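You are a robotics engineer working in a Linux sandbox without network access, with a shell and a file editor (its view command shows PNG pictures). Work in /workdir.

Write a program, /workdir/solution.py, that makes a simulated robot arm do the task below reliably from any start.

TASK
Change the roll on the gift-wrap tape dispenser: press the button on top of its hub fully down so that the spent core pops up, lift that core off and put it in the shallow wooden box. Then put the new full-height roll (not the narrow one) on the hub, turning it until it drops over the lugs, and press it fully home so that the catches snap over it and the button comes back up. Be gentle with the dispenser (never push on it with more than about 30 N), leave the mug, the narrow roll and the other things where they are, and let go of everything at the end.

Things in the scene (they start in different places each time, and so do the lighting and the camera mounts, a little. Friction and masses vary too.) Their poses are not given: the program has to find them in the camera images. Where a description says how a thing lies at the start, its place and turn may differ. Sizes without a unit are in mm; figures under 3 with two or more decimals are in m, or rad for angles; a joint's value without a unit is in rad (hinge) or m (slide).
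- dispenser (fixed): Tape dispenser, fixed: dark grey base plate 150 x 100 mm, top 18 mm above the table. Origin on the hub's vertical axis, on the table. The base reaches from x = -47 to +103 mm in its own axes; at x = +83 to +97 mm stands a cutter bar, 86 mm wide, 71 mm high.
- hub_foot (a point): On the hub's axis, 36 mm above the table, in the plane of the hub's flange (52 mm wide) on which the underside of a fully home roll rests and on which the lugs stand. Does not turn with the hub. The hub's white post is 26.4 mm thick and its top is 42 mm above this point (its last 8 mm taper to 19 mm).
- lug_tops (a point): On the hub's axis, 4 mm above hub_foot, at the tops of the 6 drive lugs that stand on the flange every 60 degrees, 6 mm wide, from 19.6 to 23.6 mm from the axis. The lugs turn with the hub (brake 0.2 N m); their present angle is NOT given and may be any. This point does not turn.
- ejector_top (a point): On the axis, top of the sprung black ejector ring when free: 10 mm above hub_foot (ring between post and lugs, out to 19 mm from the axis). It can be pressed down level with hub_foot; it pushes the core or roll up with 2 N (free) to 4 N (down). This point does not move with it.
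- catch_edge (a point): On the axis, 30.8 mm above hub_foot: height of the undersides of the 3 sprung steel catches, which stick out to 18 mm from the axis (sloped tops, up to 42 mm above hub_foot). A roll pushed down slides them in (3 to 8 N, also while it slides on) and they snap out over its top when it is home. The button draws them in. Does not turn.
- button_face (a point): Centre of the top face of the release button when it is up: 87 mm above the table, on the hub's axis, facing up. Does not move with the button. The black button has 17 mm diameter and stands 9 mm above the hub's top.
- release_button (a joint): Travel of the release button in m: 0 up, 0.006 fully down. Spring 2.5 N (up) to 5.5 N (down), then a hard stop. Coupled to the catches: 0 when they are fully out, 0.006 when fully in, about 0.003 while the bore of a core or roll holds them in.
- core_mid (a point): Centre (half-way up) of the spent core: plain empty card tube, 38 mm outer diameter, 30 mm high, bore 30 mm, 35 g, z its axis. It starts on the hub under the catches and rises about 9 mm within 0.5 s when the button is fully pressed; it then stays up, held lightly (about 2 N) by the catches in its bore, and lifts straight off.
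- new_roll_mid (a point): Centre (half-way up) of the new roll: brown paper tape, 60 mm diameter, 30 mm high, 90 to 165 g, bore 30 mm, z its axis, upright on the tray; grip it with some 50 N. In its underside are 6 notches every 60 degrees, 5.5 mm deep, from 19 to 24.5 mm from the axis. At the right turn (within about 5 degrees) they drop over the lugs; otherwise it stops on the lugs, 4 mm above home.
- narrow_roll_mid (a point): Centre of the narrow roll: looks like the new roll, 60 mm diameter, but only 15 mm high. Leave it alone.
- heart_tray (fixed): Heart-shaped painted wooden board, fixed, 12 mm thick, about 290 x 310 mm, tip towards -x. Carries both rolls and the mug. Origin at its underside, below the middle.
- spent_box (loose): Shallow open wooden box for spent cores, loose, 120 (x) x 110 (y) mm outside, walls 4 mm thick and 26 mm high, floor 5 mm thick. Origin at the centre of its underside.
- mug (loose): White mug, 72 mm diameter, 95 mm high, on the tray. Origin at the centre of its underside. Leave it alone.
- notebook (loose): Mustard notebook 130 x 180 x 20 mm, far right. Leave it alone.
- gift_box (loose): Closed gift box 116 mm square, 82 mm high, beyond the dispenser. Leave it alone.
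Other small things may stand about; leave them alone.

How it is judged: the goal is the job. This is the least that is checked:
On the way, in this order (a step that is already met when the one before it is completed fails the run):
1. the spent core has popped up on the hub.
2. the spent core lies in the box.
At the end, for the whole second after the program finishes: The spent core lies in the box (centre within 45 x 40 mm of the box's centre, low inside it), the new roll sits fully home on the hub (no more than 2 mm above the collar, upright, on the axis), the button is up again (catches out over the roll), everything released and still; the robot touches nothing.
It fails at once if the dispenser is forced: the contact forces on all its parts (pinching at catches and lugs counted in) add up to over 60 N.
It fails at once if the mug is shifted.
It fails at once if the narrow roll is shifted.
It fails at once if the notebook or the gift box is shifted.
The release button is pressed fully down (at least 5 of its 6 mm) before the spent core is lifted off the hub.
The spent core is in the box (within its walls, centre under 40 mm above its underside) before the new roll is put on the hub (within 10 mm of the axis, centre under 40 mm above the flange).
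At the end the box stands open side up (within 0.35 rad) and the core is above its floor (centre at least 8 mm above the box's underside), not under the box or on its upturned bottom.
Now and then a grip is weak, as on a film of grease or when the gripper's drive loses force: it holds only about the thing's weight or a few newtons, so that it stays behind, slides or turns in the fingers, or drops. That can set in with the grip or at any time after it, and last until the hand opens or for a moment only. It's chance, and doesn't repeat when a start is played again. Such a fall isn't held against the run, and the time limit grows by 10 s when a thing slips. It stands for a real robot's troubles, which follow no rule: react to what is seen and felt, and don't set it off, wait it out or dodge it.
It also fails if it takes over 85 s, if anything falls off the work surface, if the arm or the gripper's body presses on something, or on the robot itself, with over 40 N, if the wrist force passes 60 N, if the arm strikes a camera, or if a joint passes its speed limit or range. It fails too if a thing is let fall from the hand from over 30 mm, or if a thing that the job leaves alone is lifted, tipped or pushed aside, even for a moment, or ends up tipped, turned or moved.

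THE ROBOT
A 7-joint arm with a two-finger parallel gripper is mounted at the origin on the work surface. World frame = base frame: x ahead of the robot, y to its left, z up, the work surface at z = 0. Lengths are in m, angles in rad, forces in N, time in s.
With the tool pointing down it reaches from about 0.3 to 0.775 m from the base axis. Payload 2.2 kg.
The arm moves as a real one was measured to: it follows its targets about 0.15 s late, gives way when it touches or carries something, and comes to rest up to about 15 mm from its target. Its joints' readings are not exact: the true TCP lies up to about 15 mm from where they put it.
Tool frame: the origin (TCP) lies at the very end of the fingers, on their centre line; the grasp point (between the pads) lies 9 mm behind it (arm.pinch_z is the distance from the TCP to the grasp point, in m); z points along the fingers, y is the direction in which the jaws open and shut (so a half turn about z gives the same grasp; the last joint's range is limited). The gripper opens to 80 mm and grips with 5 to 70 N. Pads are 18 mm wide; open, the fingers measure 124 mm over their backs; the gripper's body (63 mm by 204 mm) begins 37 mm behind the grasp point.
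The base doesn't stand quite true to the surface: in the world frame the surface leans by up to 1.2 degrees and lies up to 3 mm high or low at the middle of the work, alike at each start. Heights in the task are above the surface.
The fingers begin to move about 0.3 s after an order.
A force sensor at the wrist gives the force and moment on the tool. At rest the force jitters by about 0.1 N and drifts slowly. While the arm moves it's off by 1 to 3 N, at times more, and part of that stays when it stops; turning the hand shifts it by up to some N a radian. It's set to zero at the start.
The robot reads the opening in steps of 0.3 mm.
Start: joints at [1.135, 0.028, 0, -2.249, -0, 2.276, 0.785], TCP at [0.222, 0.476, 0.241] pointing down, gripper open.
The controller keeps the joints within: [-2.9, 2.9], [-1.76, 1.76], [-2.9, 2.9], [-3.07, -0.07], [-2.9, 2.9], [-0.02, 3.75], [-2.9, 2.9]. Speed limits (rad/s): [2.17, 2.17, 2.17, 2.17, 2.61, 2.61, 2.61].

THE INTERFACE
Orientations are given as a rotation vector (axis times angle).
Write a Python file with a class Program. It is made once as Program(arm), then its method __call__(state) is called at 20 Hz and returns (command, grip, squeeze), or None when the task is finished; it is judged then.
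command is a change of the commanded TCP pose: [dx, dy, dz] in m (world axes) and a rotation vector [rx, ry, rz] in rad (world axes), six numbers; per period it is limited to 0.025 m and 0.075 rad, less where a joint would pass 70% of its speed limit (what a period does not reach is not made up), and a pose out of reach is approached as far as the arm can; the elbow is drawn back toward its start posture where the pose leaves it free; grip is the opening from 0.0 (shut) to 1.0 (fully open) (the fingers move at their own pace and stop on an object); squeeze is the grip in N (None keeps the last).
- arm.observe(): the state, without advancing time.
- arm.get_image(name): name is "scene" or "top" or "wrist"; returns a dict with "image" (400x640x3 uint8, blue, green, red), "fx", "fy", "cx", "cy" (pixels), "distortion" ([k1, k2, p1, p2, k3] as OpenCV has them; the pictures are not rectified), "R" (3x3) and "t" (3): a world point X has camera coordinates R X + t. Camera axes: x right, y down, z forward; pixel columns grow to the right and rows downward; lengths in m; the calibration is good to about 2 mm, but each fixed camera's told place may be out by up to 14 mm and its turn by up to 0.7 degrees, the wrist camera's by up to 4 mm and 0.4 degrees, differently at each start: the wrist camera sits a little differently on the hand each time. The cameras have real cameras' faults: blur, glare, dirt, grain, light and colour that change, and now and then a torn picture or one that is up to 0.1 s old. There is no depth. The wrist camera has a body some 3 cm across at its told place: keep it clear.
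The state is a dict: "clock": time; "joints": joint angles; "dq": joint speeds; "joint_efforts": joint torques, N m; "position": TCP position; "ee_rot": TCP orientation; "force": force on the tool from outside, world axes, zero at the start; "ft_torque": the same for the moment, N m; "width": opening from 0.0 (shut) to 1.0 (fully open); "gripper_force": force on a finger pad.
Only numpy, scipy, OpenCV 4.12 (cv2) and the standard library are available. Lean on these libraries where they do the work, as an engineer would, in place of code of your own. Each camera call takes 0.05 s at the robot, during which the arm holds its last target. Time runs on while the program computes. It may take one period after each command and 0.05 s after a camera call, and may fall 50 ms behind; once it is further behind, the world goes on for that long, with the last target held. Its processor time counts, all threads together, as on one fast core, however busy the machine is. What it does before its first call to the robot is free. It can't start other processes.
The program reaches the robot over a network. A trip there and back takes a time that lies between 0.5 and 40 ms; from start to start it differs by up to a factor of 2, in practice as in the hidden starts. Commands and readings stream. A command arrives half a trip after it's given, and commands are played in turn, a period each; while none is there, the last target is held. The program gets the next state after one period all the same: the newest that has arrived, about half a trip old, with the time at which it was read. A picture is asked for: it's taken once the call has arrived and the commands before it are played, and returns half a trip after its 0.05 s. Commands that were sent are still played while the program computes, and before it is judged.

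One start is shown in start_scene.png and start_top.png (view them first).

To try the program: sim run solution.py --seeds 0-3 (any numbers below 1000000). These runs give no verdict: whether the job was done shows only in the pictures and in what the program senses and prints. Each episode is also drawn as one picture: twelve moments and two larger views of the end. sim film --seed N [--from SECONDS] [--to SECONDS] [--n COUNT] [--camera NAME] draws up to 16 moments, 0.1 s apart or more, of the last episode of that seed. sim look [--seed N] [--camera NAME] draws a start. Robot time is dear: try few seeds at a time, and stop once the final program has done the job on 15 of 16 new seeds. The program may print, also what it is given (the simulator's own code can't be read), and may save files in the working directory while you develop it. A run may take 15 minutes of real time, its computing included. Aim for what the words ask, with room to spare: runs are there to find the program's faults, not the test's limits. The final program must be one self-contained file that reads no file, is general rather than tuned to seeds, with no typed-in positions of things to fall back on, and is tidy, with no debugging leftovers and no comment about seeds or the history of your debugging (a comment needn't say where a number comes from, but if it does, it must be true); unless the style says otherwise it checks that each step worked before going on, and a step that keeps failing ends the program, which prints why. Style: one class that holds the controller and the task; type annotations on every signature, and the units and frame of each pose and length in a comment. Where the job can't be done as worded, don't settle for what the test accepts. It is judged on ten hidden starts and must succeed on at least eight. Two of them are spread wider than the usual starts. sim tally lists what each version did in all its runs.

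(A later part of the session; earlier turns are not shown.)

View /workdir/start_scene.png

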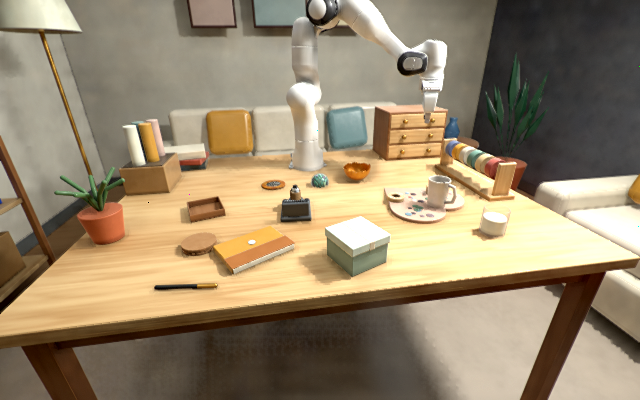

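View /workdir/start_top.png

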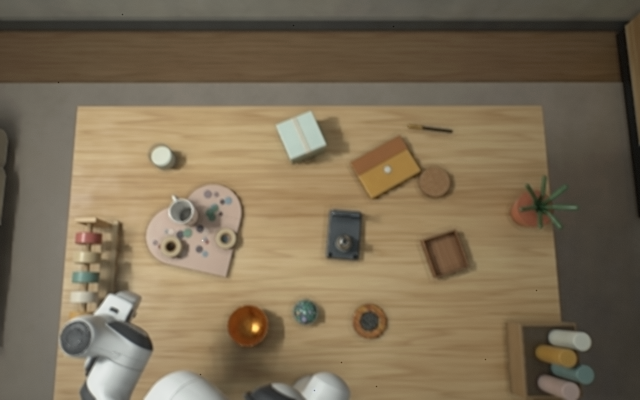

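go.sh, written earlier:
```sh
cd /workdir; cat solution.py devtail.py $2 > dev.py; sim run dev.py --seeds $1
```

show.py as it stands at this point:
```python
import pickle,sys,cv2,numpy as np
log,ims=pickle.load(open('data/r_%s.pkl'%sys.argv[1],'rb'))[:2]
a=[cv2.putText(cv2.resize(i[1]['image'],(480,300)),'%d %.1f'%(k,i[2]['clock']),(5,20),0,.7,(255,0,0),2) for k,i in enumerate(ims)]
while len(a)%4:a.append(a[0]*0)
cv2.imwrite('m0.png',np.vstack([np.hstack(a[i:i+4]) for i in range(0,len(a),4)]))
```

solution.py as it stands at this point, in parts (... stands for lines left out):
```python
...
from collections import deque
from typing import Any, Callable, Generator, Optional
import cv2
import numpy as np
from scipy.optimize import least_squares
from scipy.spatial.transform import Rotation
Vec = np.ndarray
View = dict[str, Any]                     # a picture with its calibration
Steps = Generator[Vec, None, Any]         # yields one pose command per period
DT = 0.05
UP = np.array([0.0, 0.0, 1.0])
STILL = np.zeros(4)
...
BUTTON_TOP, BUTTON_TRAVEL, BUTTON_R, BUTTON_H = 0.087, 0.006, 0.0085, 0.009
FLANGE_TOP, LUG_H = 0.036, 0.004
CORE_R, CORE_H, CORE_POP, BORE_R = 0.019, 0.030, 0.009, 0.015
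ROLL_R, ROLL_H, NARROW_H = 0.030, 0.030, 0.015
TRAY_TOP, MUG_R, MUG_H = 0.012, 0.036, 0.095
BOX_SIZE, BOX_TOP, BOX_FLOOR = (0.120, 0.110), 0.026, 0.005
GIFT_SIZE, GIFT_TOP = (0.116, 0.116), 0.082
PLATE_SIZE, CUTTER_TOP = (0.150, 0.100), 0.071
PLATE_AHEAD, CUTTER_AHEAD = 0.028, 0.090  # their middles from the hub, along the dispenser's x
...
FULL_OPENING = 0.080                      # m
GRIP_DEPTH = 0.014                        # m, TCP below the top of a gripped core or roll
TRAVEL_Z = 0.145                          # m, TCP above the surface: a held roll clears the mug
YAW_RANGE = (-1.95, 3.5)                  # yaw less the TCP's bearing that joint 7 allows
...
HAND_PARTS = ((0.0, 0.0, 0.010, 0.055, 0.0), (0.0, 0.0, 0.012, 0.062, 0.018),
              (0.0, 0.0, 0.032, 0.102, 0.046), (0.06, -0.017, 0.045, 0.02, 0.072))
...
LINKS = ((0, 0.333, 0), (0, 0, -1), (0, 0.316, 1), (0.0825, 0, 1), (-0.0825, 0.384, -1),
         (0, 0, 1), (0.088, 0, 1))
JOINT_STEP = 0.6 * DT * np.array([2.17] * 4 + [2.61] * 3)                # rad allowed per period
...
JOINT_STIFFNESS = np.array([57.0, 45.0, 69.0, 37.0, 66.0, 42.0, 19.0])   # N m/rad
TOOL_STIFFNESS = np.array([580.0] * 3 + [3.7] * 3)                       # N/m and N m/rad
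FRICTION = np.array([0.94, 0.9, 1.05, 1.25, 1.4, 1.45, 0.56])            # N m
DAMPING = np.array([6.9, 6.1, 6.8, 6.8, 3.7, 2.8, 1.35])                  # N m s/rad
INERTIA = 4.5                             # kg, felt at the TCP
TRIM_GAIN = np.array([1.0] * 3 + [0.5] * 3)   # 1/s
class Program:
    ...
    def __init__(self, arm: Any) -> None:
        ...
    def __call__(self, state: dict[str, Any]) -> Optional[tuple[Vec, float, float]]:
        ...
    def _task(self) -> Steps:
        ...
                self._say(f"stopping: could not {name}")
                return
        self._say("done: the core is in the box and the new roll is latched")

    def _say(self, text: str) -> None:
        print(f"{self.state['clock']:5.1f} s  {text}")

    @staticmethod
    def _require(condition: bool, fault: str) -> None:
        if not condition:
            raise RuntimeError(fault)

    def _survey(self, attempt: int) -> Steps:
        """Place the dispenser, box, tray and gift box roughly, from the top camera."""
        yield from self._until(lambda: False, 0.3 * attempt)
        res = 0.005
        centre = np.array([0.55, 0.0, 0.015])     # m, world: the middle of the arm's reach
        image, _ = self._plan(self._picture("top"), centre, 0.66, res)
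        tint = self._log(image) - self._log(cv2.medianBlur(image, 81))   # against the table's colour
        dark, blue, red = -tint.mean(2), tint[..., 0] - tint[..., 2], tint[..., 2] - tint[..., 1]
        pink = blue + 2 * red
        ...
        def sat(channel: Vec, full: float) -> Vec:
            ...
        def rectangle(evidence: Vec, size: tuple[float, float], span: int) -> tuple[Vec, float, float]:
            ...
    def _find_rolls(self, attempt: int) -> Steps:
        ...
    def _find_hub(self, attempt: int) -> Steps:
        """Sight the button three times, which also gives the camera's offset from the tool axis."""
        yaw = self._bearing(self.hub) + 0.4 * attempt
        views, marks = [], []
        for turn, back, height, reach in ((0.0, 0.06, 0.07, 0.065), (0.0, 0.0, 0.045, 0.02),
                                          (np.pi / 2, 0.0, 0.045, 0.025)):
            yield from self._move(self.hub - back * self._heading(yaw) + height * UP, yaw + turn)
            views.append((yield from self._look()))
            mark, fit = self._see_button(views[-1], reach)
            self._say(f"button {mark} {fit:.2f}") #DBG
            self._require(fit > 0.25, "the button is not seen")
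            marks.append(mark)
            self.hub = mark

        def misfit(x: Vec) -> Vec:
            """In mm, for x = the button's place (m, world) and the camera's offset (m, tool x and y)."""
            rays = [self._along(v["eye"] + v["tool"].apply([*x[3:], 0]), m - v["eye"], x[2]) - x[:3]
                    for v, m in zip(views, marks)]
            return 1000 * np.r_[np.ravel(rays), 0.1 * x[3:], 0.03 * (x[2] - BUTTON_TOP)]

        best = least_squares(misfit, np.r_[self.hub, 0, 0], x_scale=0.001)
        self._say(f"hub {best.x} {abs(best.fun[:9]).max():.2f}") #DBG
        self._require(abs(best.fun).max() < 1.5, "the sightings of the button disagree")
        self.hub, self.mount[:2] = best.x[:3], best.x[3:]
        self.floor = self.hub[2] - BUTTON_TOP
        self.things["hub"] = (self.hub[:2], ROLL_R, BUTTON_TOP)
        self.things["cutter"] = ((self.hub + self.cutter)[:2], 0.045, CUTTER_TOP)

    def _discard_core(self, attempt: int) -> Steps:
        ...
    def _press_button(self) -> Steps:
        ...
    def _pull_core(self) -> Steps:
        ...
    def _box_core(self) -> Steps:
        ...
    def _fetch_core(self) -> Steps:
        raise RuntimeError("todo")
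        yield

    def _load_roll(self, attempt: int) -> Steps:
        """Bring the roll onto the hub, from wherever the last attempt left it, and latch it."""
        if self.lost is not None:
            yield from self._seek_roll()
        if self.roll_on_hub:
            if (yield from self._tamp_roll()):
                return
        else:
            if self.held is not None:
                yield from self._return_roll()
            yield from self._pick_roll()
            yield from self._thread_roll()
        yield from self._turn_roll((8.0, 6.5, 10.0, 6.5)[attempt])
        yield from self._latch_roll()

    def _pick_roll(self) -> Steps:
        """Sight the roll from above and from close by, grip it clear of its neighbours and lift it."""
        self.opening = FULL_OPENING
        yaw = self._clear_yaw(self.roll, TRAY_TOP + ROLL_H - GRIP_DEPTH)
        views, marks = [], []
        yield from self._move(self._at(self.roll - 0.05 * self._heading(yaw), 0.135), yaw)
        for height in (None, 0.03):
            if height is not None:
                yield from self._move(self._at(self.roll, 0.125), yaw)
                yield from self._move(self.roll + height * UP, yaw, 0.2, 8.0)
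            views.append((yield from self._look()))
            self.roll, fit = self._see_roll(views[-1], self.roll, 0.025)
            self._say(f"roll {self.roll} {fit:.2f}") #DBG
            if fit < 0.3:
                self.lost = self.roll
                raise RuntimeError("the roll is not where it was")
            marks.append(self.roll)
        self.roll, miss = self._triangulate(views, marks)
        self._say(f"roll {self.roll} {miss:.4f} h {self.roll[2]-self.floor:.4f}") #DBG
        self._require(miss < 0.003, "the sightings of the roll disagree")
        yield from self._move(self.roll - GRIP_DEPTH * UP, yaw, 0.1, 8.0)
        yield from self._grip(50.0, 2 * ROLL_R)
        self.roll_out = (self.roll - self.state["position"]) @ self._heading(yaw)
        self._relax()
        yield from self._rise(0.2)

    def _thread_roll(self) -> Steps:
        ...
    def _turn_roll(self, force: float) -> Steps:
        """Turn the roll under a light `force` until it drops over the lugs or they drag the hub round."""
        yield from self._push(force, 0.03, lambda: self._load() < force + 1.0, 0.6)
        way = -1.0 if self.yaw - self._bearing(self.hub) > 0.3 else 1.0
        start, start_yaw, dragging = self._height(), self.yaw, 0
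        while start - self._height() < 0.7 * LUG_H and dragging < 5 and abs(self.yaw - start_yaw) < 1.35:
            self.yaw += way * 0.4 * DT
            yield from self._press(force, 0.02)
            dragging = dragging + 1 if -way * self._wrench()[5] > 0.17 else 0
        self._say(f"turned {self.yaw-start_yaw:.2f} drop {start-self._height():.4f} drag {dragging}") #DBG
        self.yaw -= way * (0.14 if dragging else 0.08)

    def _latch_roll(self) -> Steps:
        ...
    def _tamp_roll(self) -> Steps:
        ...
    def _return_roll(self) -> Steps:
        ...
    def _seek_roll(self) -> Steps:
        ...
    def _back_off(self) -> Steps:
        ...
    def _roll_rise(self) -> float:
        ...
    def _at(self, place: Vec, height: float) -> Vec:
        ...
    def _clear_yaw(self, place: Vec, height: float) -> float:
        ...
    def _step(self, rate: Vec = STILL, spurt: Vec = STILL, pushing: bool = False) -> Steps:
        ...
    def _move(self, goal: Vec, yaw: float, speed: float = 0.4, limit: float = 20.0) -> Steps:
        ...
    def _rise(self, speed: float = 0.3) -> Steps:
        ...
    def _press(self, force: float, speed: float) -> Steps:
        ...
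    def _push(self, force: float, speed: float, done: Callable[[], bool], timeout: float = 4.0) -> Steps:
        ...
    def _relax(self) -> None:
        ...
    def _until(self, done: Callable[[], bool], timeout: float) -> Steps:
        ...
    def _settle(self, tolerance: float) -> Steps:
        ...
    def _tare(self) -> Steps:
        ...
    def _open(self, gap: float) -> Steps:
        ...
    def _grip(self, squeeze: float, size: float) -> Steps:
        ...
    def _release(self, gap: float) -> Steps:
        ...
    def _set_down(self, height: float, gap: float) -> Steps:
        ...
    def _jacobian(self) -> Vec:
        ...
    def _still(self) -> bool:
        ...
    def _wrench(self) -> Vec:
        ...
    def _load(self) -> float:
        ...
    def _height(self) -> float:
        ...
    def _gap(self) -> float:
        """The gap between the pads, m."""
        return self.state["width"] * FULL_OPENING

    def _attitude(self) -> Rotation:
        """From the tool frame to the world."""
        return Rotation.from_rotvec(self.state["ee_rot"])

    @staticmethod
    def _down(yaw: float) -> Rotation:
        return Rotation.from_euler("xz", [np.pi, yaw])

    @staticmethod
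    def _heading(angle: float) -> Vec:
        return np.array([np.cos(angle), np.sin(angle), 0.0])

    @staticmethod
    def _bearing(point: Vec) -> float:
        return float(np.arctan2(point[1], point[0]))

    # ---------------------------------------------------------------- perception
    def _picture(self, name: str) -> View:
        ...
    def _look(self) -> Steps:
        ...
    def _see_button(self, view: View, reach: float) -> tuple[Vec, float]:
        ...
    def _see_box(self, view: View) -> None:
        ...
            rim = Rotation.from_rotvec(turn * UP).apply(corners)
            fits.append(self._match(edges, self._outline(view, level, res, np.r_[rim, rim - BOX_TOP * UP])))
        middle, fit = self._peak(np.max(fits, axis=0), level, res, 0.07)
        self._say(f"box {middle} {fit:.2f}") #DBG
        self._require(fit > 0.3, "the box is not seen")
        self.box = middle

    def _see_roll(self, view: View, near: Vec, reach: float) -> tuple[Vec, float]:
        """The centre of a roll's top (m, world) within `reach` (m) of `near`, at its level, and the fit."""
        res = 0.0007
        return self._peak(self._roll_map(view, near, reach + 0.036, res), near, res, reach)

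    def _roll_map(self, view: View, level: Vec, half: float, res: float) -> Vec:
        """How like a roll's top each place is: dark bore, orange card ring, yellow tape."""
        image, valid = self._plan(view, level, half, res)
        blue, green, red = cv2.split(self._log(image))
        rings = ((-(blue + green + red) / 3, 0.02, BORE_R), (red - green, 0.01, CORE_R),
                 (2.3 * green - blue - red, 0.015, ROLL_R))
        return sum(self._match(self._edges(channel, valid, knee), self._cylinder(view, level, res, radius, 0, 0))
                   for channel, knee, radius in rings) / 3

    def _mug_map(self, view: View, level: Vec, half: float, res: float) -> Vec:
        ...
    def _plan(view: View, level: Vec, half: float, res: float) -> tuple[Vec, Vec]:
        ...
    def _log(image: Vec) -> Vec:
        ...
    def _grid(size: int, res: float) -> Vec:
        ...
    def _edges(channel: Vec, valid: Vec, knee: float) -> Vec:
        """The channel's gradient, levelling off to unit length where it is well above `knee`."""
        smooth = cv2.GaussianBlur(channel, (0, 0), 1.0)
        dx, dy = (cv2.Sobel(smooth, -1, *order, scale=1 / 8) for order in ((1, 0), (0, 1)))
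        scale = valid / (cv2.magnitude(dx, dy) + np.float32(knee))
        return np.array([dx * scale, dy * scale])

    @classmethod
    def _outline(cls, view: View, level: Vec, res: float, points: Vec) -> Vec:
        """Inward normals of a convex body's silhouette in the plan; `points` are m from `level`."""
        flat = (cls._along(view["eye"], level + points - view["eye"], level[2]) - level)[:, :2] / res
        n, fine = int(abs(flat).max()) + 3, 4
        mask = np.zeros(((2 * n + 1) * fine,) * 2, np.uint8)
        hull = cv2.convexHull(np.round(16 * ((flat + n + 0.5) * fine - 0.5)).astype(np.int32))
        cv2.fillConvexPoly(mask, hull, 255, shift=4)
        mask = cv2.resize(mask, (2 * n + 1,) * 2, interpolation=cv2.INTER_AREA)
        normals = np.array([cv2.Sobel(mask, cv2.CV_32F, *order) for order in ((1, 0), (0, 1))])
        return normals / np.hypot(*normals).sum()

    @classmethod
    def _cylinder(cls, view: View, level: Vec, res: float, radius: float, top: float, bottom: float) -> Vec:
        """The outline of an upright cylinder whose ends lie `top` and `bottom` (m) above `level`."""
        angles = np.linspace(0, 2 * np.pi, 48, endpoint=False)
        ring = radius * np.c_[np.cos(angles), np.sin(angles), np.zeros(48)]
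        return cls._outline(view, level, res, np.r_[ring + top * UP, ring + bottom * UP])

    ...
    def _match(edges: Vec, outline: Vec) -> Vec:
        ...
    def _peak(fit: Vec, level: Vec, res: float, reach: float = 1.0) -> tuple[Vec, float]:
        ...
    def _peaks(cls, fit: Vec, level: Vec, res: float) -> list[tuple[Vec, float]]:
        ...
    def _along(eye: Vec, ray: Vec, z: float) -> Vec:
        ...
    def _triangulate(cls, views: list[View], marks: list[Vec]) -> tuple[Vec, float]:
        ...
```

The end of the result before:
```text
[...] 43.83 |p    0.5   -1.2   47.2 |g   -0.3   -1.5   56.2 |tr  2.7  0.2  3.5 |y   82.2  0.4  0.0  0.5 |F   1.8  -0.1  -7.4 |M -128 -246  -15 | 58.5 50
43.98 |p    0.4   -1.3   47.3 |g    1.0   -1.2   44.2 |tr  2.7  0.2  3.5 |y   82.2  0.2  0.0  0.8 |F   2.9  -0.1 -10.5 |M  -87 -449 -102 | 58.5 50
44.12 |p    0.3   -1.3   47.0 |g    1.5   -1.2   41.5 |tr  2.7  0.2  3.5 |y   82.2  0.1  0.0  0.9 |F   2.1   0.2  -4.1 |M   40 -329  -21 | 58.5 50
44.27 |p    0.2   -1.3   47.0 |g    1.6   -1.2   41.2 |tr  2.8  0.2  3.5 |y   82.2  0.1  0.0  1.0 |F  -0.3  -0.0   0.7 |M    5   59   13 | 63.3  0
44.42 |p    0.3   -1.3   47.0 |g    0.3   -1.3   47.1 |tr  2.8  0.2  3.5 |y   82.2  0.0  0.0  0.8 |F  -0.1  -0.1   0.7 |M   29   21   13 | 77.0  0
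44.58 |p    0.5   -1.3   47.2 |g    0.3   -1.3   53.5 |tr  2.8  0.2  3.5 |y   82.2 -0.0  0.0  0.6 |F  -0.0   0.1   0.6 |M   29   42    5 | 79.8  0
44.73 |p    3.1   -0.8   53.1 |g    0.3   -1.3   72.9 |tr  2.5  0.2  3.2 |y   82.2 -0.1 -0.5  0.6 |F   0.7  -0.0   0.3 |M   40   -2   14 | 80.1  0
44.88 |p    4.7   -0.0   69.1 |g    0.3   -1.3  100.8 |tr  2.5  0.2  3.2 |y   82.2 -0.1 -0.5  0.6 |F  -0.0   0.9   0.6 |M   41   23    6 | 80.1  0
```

```bash
cd /workdir; python3 - <<'E'
s=open('solution.py').read()
def rep(a,b):
    global s
    assert s.count(a)==1,(a,s.count(a)); s=s.replace(a,b)
a=s.index("        views, marks = [], []\n        yield from self._move(self._at(self.roll - 0.05"); b=s.index("        yield from self._move(self.roll - GRIP_DEPTH * UP")
s=s[:a]+'''        yield from self._move(self._at(self.roll - 0.05 * self._heading(yaw), 0.135), yaw)
        view = yield from self._look()
        self.roll = self._size_up_roll(view, 0.03)
        yield from self._move(self._at(self.roll, 0.125), yaw)
        yield from self._move(self.roll + 0.03 * UP, yaw, 0.2, 8.0)
        close = self._size_up_roll((yield from self._look()), 0.012)
        self.roll = self._along(view["eye"], self.roll - view["eye"], (self.roll[2] + close[2]) / 2)
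'''+s[b:]
rep('''    def _roll_map(''','''    def _size_up_roll(self, view: View, reach: float) -> Vec:
        """The centre of the new roll's top (m, world), its height taken from its apparent size."""
        mark, fit = self._see_roll(view, self.roll, reach)
        if fit < 0.3:
            self.lost = self.roll
            raise RuntimeError("the roll is not where it was")
        tops = np.array([self._along(view["eye"], mark - view["eye"], z)
                         for z in mark[2] + np.linspace(-0.015, 0.015, 11)])
        fits = np.array([self._see_roll(view, top, 0.002)[1] for top in tops])
        top = np.average(tops, axis=0, weights=np.exp((fits - fits.max()) / 0.03))
        self._say(f"roll {top} h {top[2]-self.floor:.4f} {fit:.2f} {fits.max():.2f}") #DBG
        return top

    def _roll_map(''')
rep("0.02, BORE_R), (red","0.02, 0.95 * BORE_R), (red")
rep("0.015, ROLL_R))","0.015, 0.985 * ROLL_R))")
rep('''dark bore, orange card ring, yellow tape."""''','''dark bore, orange card ring, yellow tape.

        The bore and the rim show a little smaller than their nominal sizes.
        """''')
rep('''        yield from self._push(force, 0.03, lambda: self._load() < force + 1.0, 0.6)
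        way = -1.0 if self.yaw - self._bearing(self.hub) > 0.3 else 1.0''','''        way = -1.0 if self.yaw - self._bearing(self.hub) > 0.75 else 1.0''')
rep("abs(self.yaw - start_yaw) < 1.35","abs(self.yaw - start_yaw) < 2.3")
rep("(8.0, 6.5, 10.0, 6.5)","(9.0, 7.0, 11.0, 7.0)")
rep('''        raise RuntimeError("todo")
        yield
''','''        for z in (0.22, 0.12):
            yield from self._move(self._at(self.lost, z), self.yaw)
            yield from self._look()
        self._picture("top")
        raise KeyError
''')
open('solution.py','w').write(s)
E
cat > dropcore.py <<'E'
_Q=Program
class Program(_Q):
    fired=0
    def __call__(s,st):
        r=super().__call__(st)
        if r is None: return r
        d=np.linalg.norm((st['position']-s.hub)[:2])
        if s.held and s.held<.045 and s.fired==0 and d>(.015,.06,.11,.17)[int(s.tray[0]*1e4)%4]: s.fired=1; print('FORCED DROP',st['clock'],d)
        if s.fired==1:
            if s._gap()>.039: s.fired=2
            return r[0],.55,r[2]
        return r
E
time sh go.sh 6-9 dropcore.py | grep -v '^ *File\|\^\^\|yield\|^ *r=\|next('
```

```text
seed 6: ran (25.21 s, 0.12 s of it while the program computed)
  peaks (forces smoothed over 0.04 s; joint_speed as a share of its limit): {'wrist_N': 15.91, 'joint_speed': 0.53}
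  printed:
      0.0 s  survey [0.5862 0.034  0.087 ] -0.31 [ 0.4123 -0.2719  0.015 ] [0.4595 0.3136 0.015 ] [0.8221 0.0254 0.015 ] [0.7849 0.5934 0.5405 0.7199]
      4.0 s  roll [0.3785 0.3165 0.0533] [0.5343 0.5664] 0.0005
      4.0 s  roll [0.4455 0.2198 0.0388] [0.5922 0.6059] 0.0003
      4.0 s  mug [0.5142 0.3346 0.1183] 0.94
      6.7 s  button [0.5914 0.033  0.087 ] 0.99
      7.9 s  button [0.5873 0.0333 0.087 ] 0.79
     10.2 s  button [0.5945 0.0302 0.087 ] 0.77
     10.2 s  hub [ 0.5922  0.0349  0.0944  0.0001 -0.0007] 0.28
     13.2 s  pressed -0.0001 0.0059 14.0
     16.5 s  grip 0.0366 30.0 [ 0.1183  0.0619 -0.1572]
     18.2 s  room 0.0350 yaw 1.62
    FORCED DROP 19.1333 0.18966934221899984
     19.9 s  box [ 0.4138 -0.2692  0.0332] 0.72
     20.1 s  discard the core: it slipped out of the fingers
    Traceback (most recent call last):
    KeyError
    
    PID 16603
seed 7: ran (24.09 s, 0.07 s of it while the program computed)
  peaks (forces smoothed over 0.04 s; joint_speed as a share of its limit): {'wrist_N': 15.56, 'joint_speed': 0.54}
  printed:
      0.0 s  survey [0.5548 0.0472 0.087 ] -0.52 [ 0.5014 -0.2881  0.015 ] [0.6667 0.2358 0.015 ] [ 0.7954 -0.0017  0.015 ] [0.7941 0.636  0.5991 0.7921]
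      4.4 s  roll [0.6182 0.2715 0.0484] [0.6132 0.6636] 0.0005
      4.4 s  roll [0.6257 0.1674 0.0365] [0.6133 0.6254] 0.0004
      4.4 s  mug [0.717  0.2325 0.1134] 1.04
      5.9 s  button [0.5538 0.044  0.087 ] 0.94
      7.1 s  button [0.5502 0.0439 0.087 ] 0.92
      9.2 s  button [0.5547 0.039  0.087 ] 0.77
      9.2 s  hub [0.5548 0.0435 0.0937 0.     0.0015] 0.14
     12.2 s  pressed 0.0009 0.0058 13.5
     15.5 s  grip 0.0366 30.0 [ 0.4145 -0.1283 -0.3372]
     17.2 s  room 0.0350 yaw 1.68
    FORCED DROP 18.0667 0.17031304439651299
     18.9 s  box [ 0.4936 -0.2979  0.0335] 0.72
     19.0 s  discard the core: it slipped out of the fingers
    Traceback (most recent call last):
    KeyError
    
    PID 16606
seed 8: ran (25.47 s, 0.13 s of it while the program computed)
  peaks (forces smoothed over 0.04 s; joint_speed as a share of its limit): {'wrist_N': 16.41, 'joint_speed': 0.56}
  printed:
      0.0 s  survey [ 0.4628 -0.0083  0.087 ] 0.10 [ 0.3918 -0.3378  0.015 ] [0.5387 0.2673 0.015 ] [ 0.7778 -0.0131  0.015 ] [0.8624 0.6877 0.4881 0.7175]
      4.1 s  roll [0.4783 0.3139 0.0358] [0.6979 0.6847] 0.0009
      4.1 s  roll [0.5079 0.2154 0.0534] [0.553  0.6592] 0.0010
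      4.1 s  mug [0.5918 0.2491 0.1184] 0.93
      6.7 s  button [ 0.4621 -0.0053  0.087 ] 0.94
      8.2 s  button [ 0.4585 -0.0047  0.087 ] 0.93
     10.4 s  button [ 0.4633 -0.0113  0.087 ] 0.86
     10.4 s  hub [ 0.4638 -0.0059  0.0942  0.0006  0.0016] 0.43
     13.4 s  pressed 0.0006 0.0062 12.1
     16.7 s  grip 0.0366 30.0 [ 0.4755 -0.027  -0.422 ]
     18.4 s  room 0.0350 yaw 1.54
    FORCED DROP 19.2167 0.17283251974509845
     20.2 s  discard the core: it slipped out of the fingers
    Traceback (most recent call last):
    KeyError
    
    PID 16607
seed 9: ran (25.37 s, 0.06 s of it while the program computed)
  peaks (forces smoothed over 0.04 s; joint_speed as a share of its limit): {'wrist_N': 16.86, 'joint_speed': 0.53}
  printed:
      0.0 s  survey [ 0.6656 -0.0669  0.087 ] 0.10 [ 0.4153 -0.292   0.015 ] [0.5716 0.1679 0.015 ] [0.8428 0.0705 0.015 ] [0.6673 0.5476 0.5125 0.0893]
      5.2 s  roll [0.5344 0.2352 0.0331] [0.69   0.7103] 0.0006
      5.2 s  roll [0.5086 0.0877 0.05  ] [0.5066 0.5809] 0.0007
      5.2 s  mug [0.6005 0.12   0.115 ] 1.04
      7.7 s  button [ 0.6511 -0.0789  0.087 ] 0.74
      8.8 s  button [ 0.6482 -0.078   0.087 ] 0.83
     11.0 s  button [ 0.6536 -0.0802  0.087 ] 0.82
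     11.0 s  hub [ 0.6519 -0.0766  0.0941 -0.0011 -0.0009] 0.03
     14.1 s  pressed -0.0011 0.0064 15.1
     17.5 s  grip 0.0366 30.0 [-0.0079 -0.0931  0.3318]
     19.2 s  room 0.0350 yaw 1.49
    FORCED DROP 19.6083 0.017284215846058795
     20.6 s  discard the core: it slipped out of the fingers
    Traceback (most recent call last):
    KeyError
    
    PID 16610
seed 6 drawn, picture: /workdir/pics/film_16_6.png
seed 7 drawn, picture: /workdir/pics/film_16_7.png
seed 8 drawn, picture: /workdir/pics/film_16_8.png
seed 9 drawn, picture: /workdir/pics/film_16_9.png
4 run

real	1m59.901s
user	0m0.089s
sys	0m0.060s
```

```bash
cd /workdir; python3 -c "
import pickle,cv2,numpy as np
cv2.imwrite('m0.png',np.vstack([np.hstack([v['image'] for n,v,s in pickle.load(open('data/r_%d.pkl'%p,'rb'))[1][-3:]]) for p in (16603,16606,16607,16610)]))"
```

View /workdir/m0.png

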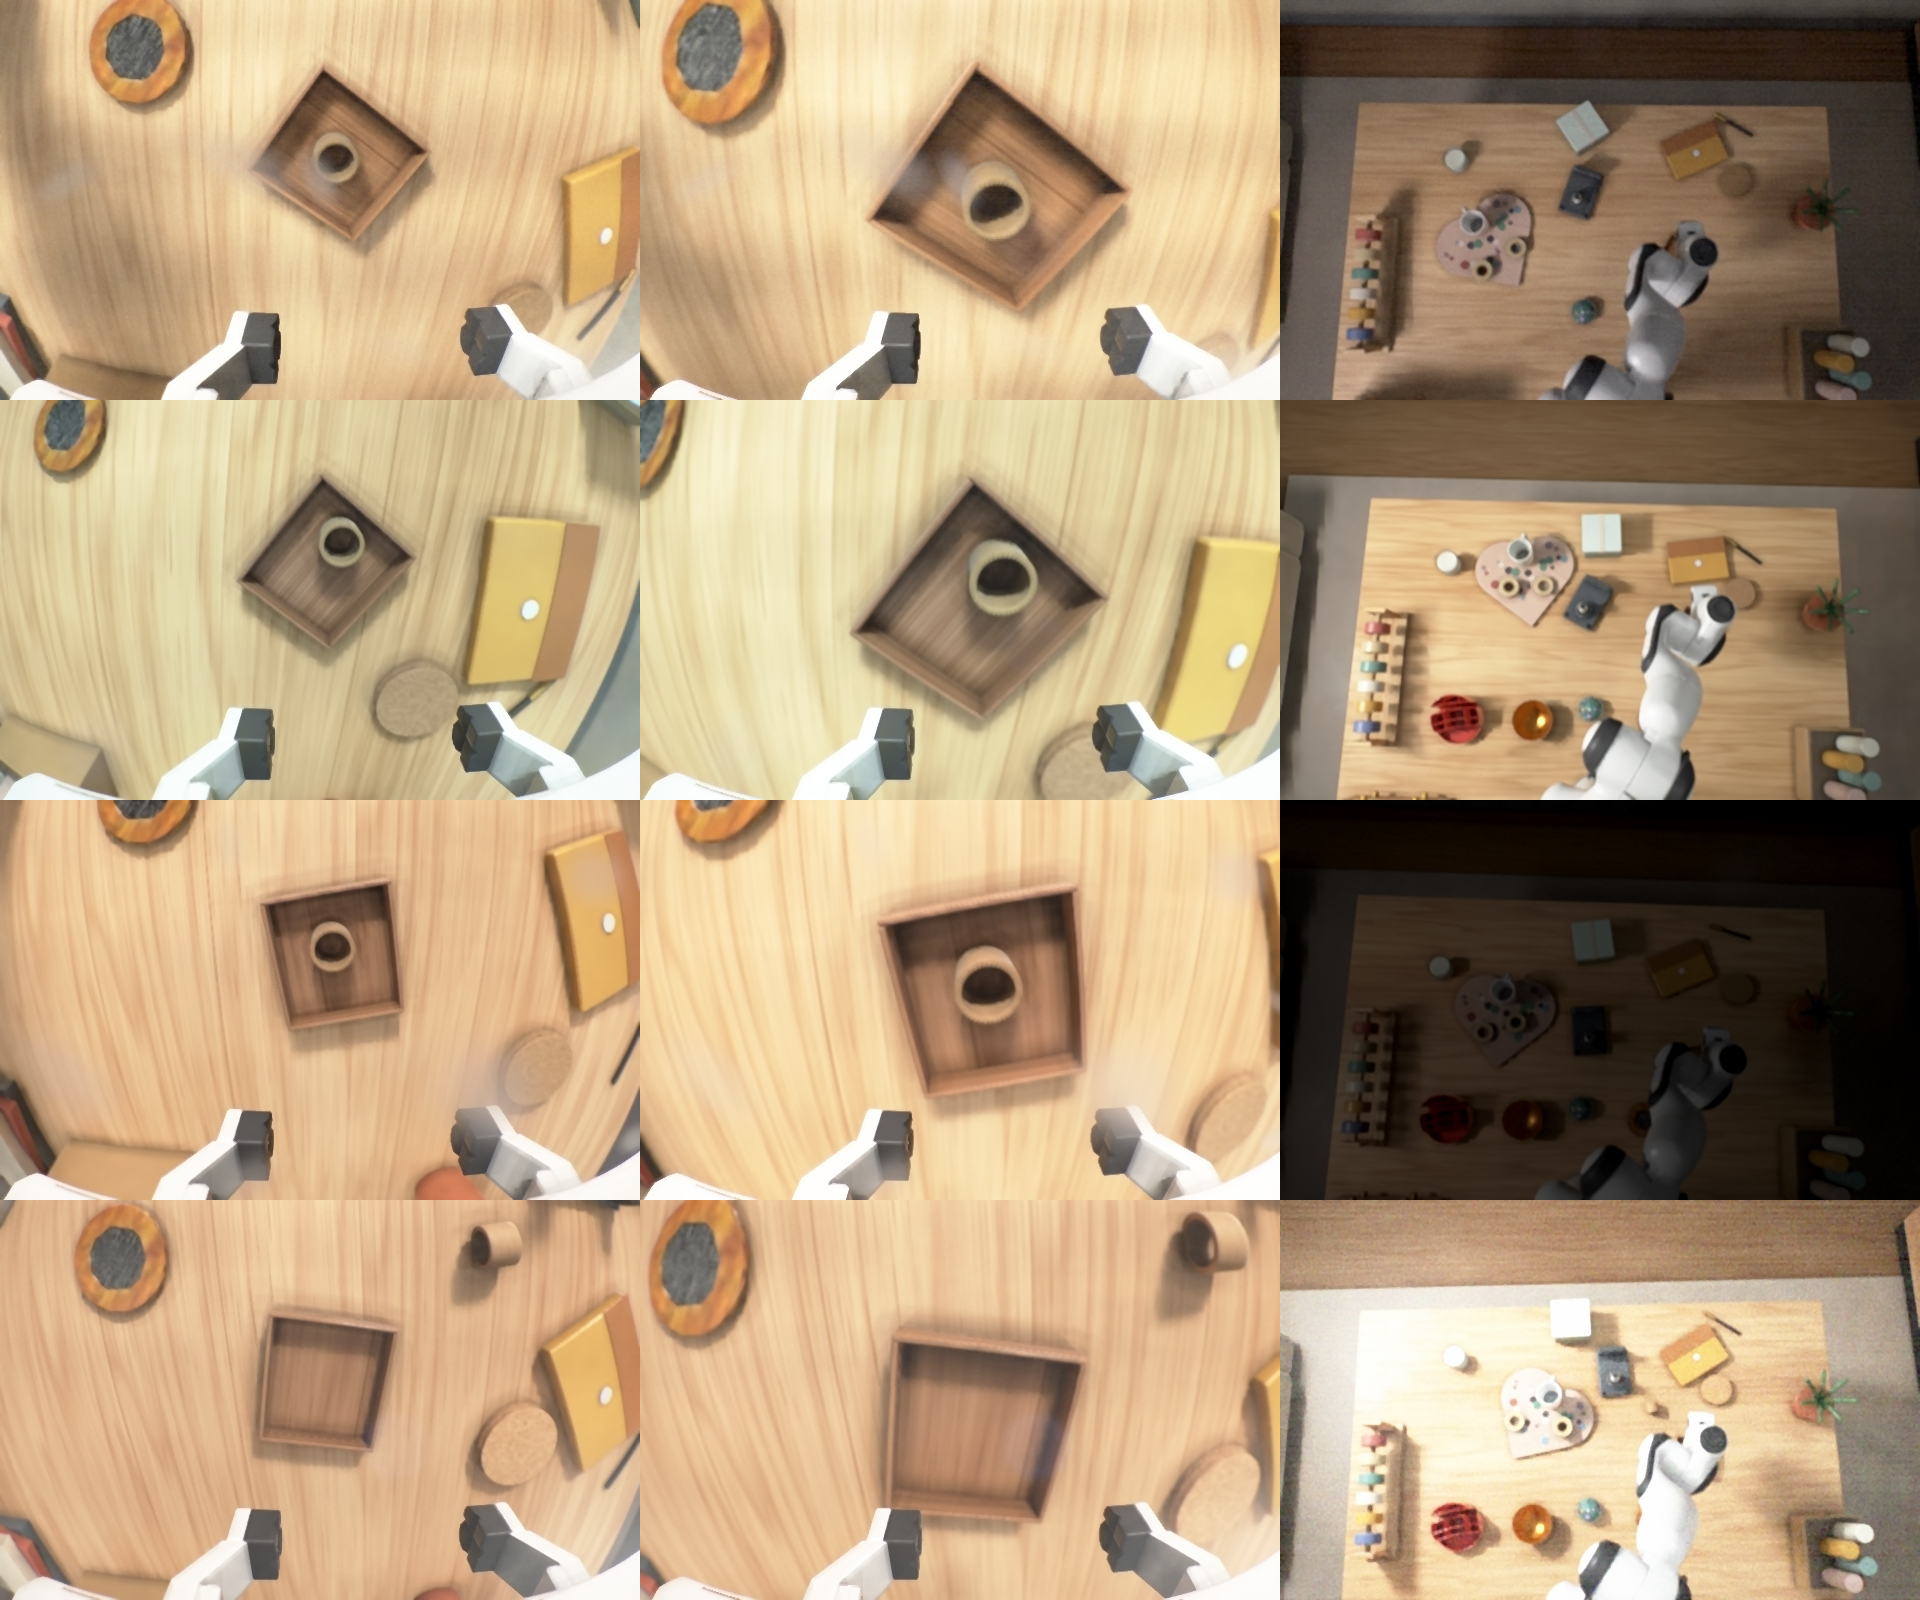

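```bash
cd /workdir; python3 - <<'E'
s=open('solution.py').read()
def rep(a,b):
    global s
    assert s.count(a)==1,(a,s.count(a)); s=s.replace(a,b)
rep('''    def _see_roll(''','''    def _see_core(self, view: View, near: Vec, reach: float, res: float) -> tuple[Vec, float, Vec]:
        """A loose core within `reach` (m) of `near`: its centre (m, world), the fit and its axis.

        Card hardly differs from wood, so its outline is matched whichever side is the darker.
        """
        image, valid = self._plan(view, near, reach + 0.035, res)
        log = self._log(image)
        dark = self._edges(-log.mean(2), valid, 18 * res)
        edges = (self._unsigned(dark) + self._unsigned(self._edges(log[..., 2] - log[..., 0], valid, 9 * res))) / 2
        angles = np.linspace(0, 2 * np.pi, 32, endpoint=False)[:, None]
        found = []
        for axis in [UP] + [self._heading(a) for a in np.arange(0, np.pi, np.pi / 12)]:
            across = np.cross(axis, UP) if axis[2] == 0 else self._heading(0.0)
            ring = np.cos(angles) * across + np.sin(angles) * np.cross(axis, across)
            facing = axis @ (view["eye"] - near) / np.linalg.norm(view["eye"] - near)
            end = axis * np.copysign(CORE_H / 2, facing)
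            body = self._outline(view, near, res, np.r_[CORE_R * ring + end, CORE_R * ring - end])
            fit = self._match(edges, self._unsigned(body))
            if abs(facing) > 0.2:
                share = 0.5 * abs(facing)
                bore = self._match(dark, self._outline(view, near, res, 0.95 * BORE_R * ring + end))
                fit = (1 - share) * fit + share * bore
            found.append((*self._peak(fit, near, res, reach), axis))
        return max(found, key=lambda f: f[1])

    def _see_roll(''')
rep('''    @classmethod
    def _outline(''','''    @staticmethod
    def _unsigned(field: Vec) -> Vec:
        """A field of vectors with their angles doubled, so that opposite ones agree."""
        x, y = field
        return np.array([x * x - y * y, 2 * x * y]) / (np.hypot(x, y) + np.float32(1e-9))

    @classmethod
    def _outline(''')
open('solution.py','w').write(s)
E
cat > ct.py <<'E'
import pickle,numpy as np,cv2,time,sys
import solution as S
np.set_printoptions(precision=3,suppress=True,linewidth=200)
p=S.Program(None); out=[]
for a in sys.argv[1:]:
    pid,k=a.split(':'); log,ims,msgs,d=pickle.load(open('data/r_%s.pkl'%pid,'rb')); n,v,st=ims[int(k)]; t=time.process_time()
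    c=np.r_[st['position'][:2],d['floor']+.02]; F=[]
    for dx in (-.14,0,.14):
        for dy in (-.14,0,.14):
            q,f,ax=p._see_core(v,c+[dx,dy,0],.07,.0013); F.append(p._see_core(v,q,.008,.0009)+(f,))
    F.sort(key=lambda f:-f[1]); im=v['image'].copy(); print(a,time.process_time()-t,[(round(f[1],2),round(f[3],2)) for f in F[:5]],F[0][2])
    for q,f,ax,_ in F[:4]:
        K=np.array([[v['fx'],0,v['cx']],[0,v['fy'],v['cy']],[0,0,1]]); uv=cv2.projectPoints(np.array([q-.015*ax,q+.015*ax]),cv2.Rodrigues(v['R'])[0],-v['R']@v['eye'],K,v['distortion'])[0][:,0].astype(int)
        cv2.line(im,uv[0],uv[1],(255,0,0),2); cv2.putText(im,'%.2f'%f,uv[1]+[15,0],0,.6,(255,0,0),2)
    out.append(im)
while len(out)%3: out.append(im*0)
cv2.imwrite('m0.png',np.vstack([np.hstack(out[i:i+3]) for i in range(0,len(out),3)]))
E
python3 ct.py 16603:-3 16606:-3 16607:-3 16610:-3 16610:-2 5440:8 5441:8 8983:7 11605:7 16610:3 16603:3 11610:3
```

View /workdir/m0.png

```text
16603:-3 3.1446363899999996 [(0.71, 0.65), (0.5, 0.46), (0.5, 0.34), (0.42, 0.36), (0.29, 0.28)] [0. 0. 1.]
16606:-3 2.921010475 [(0.8, 0.68), (0.51, 0.42), (0.51, 0.37), (0.34, 0.37), (0.3, 0.32)] [0. 0. 1.]
16607:-3 2.9481164470000003 [(0.82, 0.72), (0.52, 0.48), (0.32, 0.3), (0.3, 0.28), (0.3, 0.28)] [0. 0. 1.]
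16610:-3 2.8479588070000013 [(0.49, 0.48), (0.48, 0.48), (0.38, 0.36), (0.3, 0.32), (0.3, 0.31)] [0.966 0.259 0.   ]
16610:-2 3.087924393999998 [(0.46, 0.49), (0.41, 0.33), (0.38, 0.41), (0.37, 0.4), (0.32, 0.39)] [1. 0. 0.]
5440:8 2.8071559219999997 [(0.76, 0.72), (0.39, 0.38), (0.36, 0.35), (0.28, 0.27), (0.2, 0.08)] [0. 0. 1.]
5441:8 3.309400297 [(0.76, 0.69), (0.46, 0.46), (0.38, 0.42), (0.34, 0.35), (0.26, 0.21)] [0. 0. 1.]
8983:7 3.0321665509999995 [(0.74, 0.67), (0.39, 0.35), (0.39, 0.37), (0.32, 0.33), (0.26, 0.24)] [0. 0. 1.]
11605:7 2.965888603 [(0.71, 0.66), (0.4, 0.27), (0.38, 0.38), (0.38, 0.45), (0.3, 0.36)] [0. 0. 1.]
16610:3 3.0233871120000018 [(0.5, 0.49), (0.47, 0.46), (0.39, 0.4), (0.28, 0.22), (0.26, 0.36)] [-0.866  0.5    0.   ]
16603:3 3.1177803459999964 [(0.54, 0.54), (0.42, 0.41), (0.37, 0.39), (0.25, 0.25), (0.23, 0.25)] [0. 0. 1.]
11610:3 3.056363136999998 [(0.51, 0.53), (0.46, 0.4), (0.41, 0.39), (0.4, 0.44), (0.35, 0.33)] [0. 0. 1.]
```

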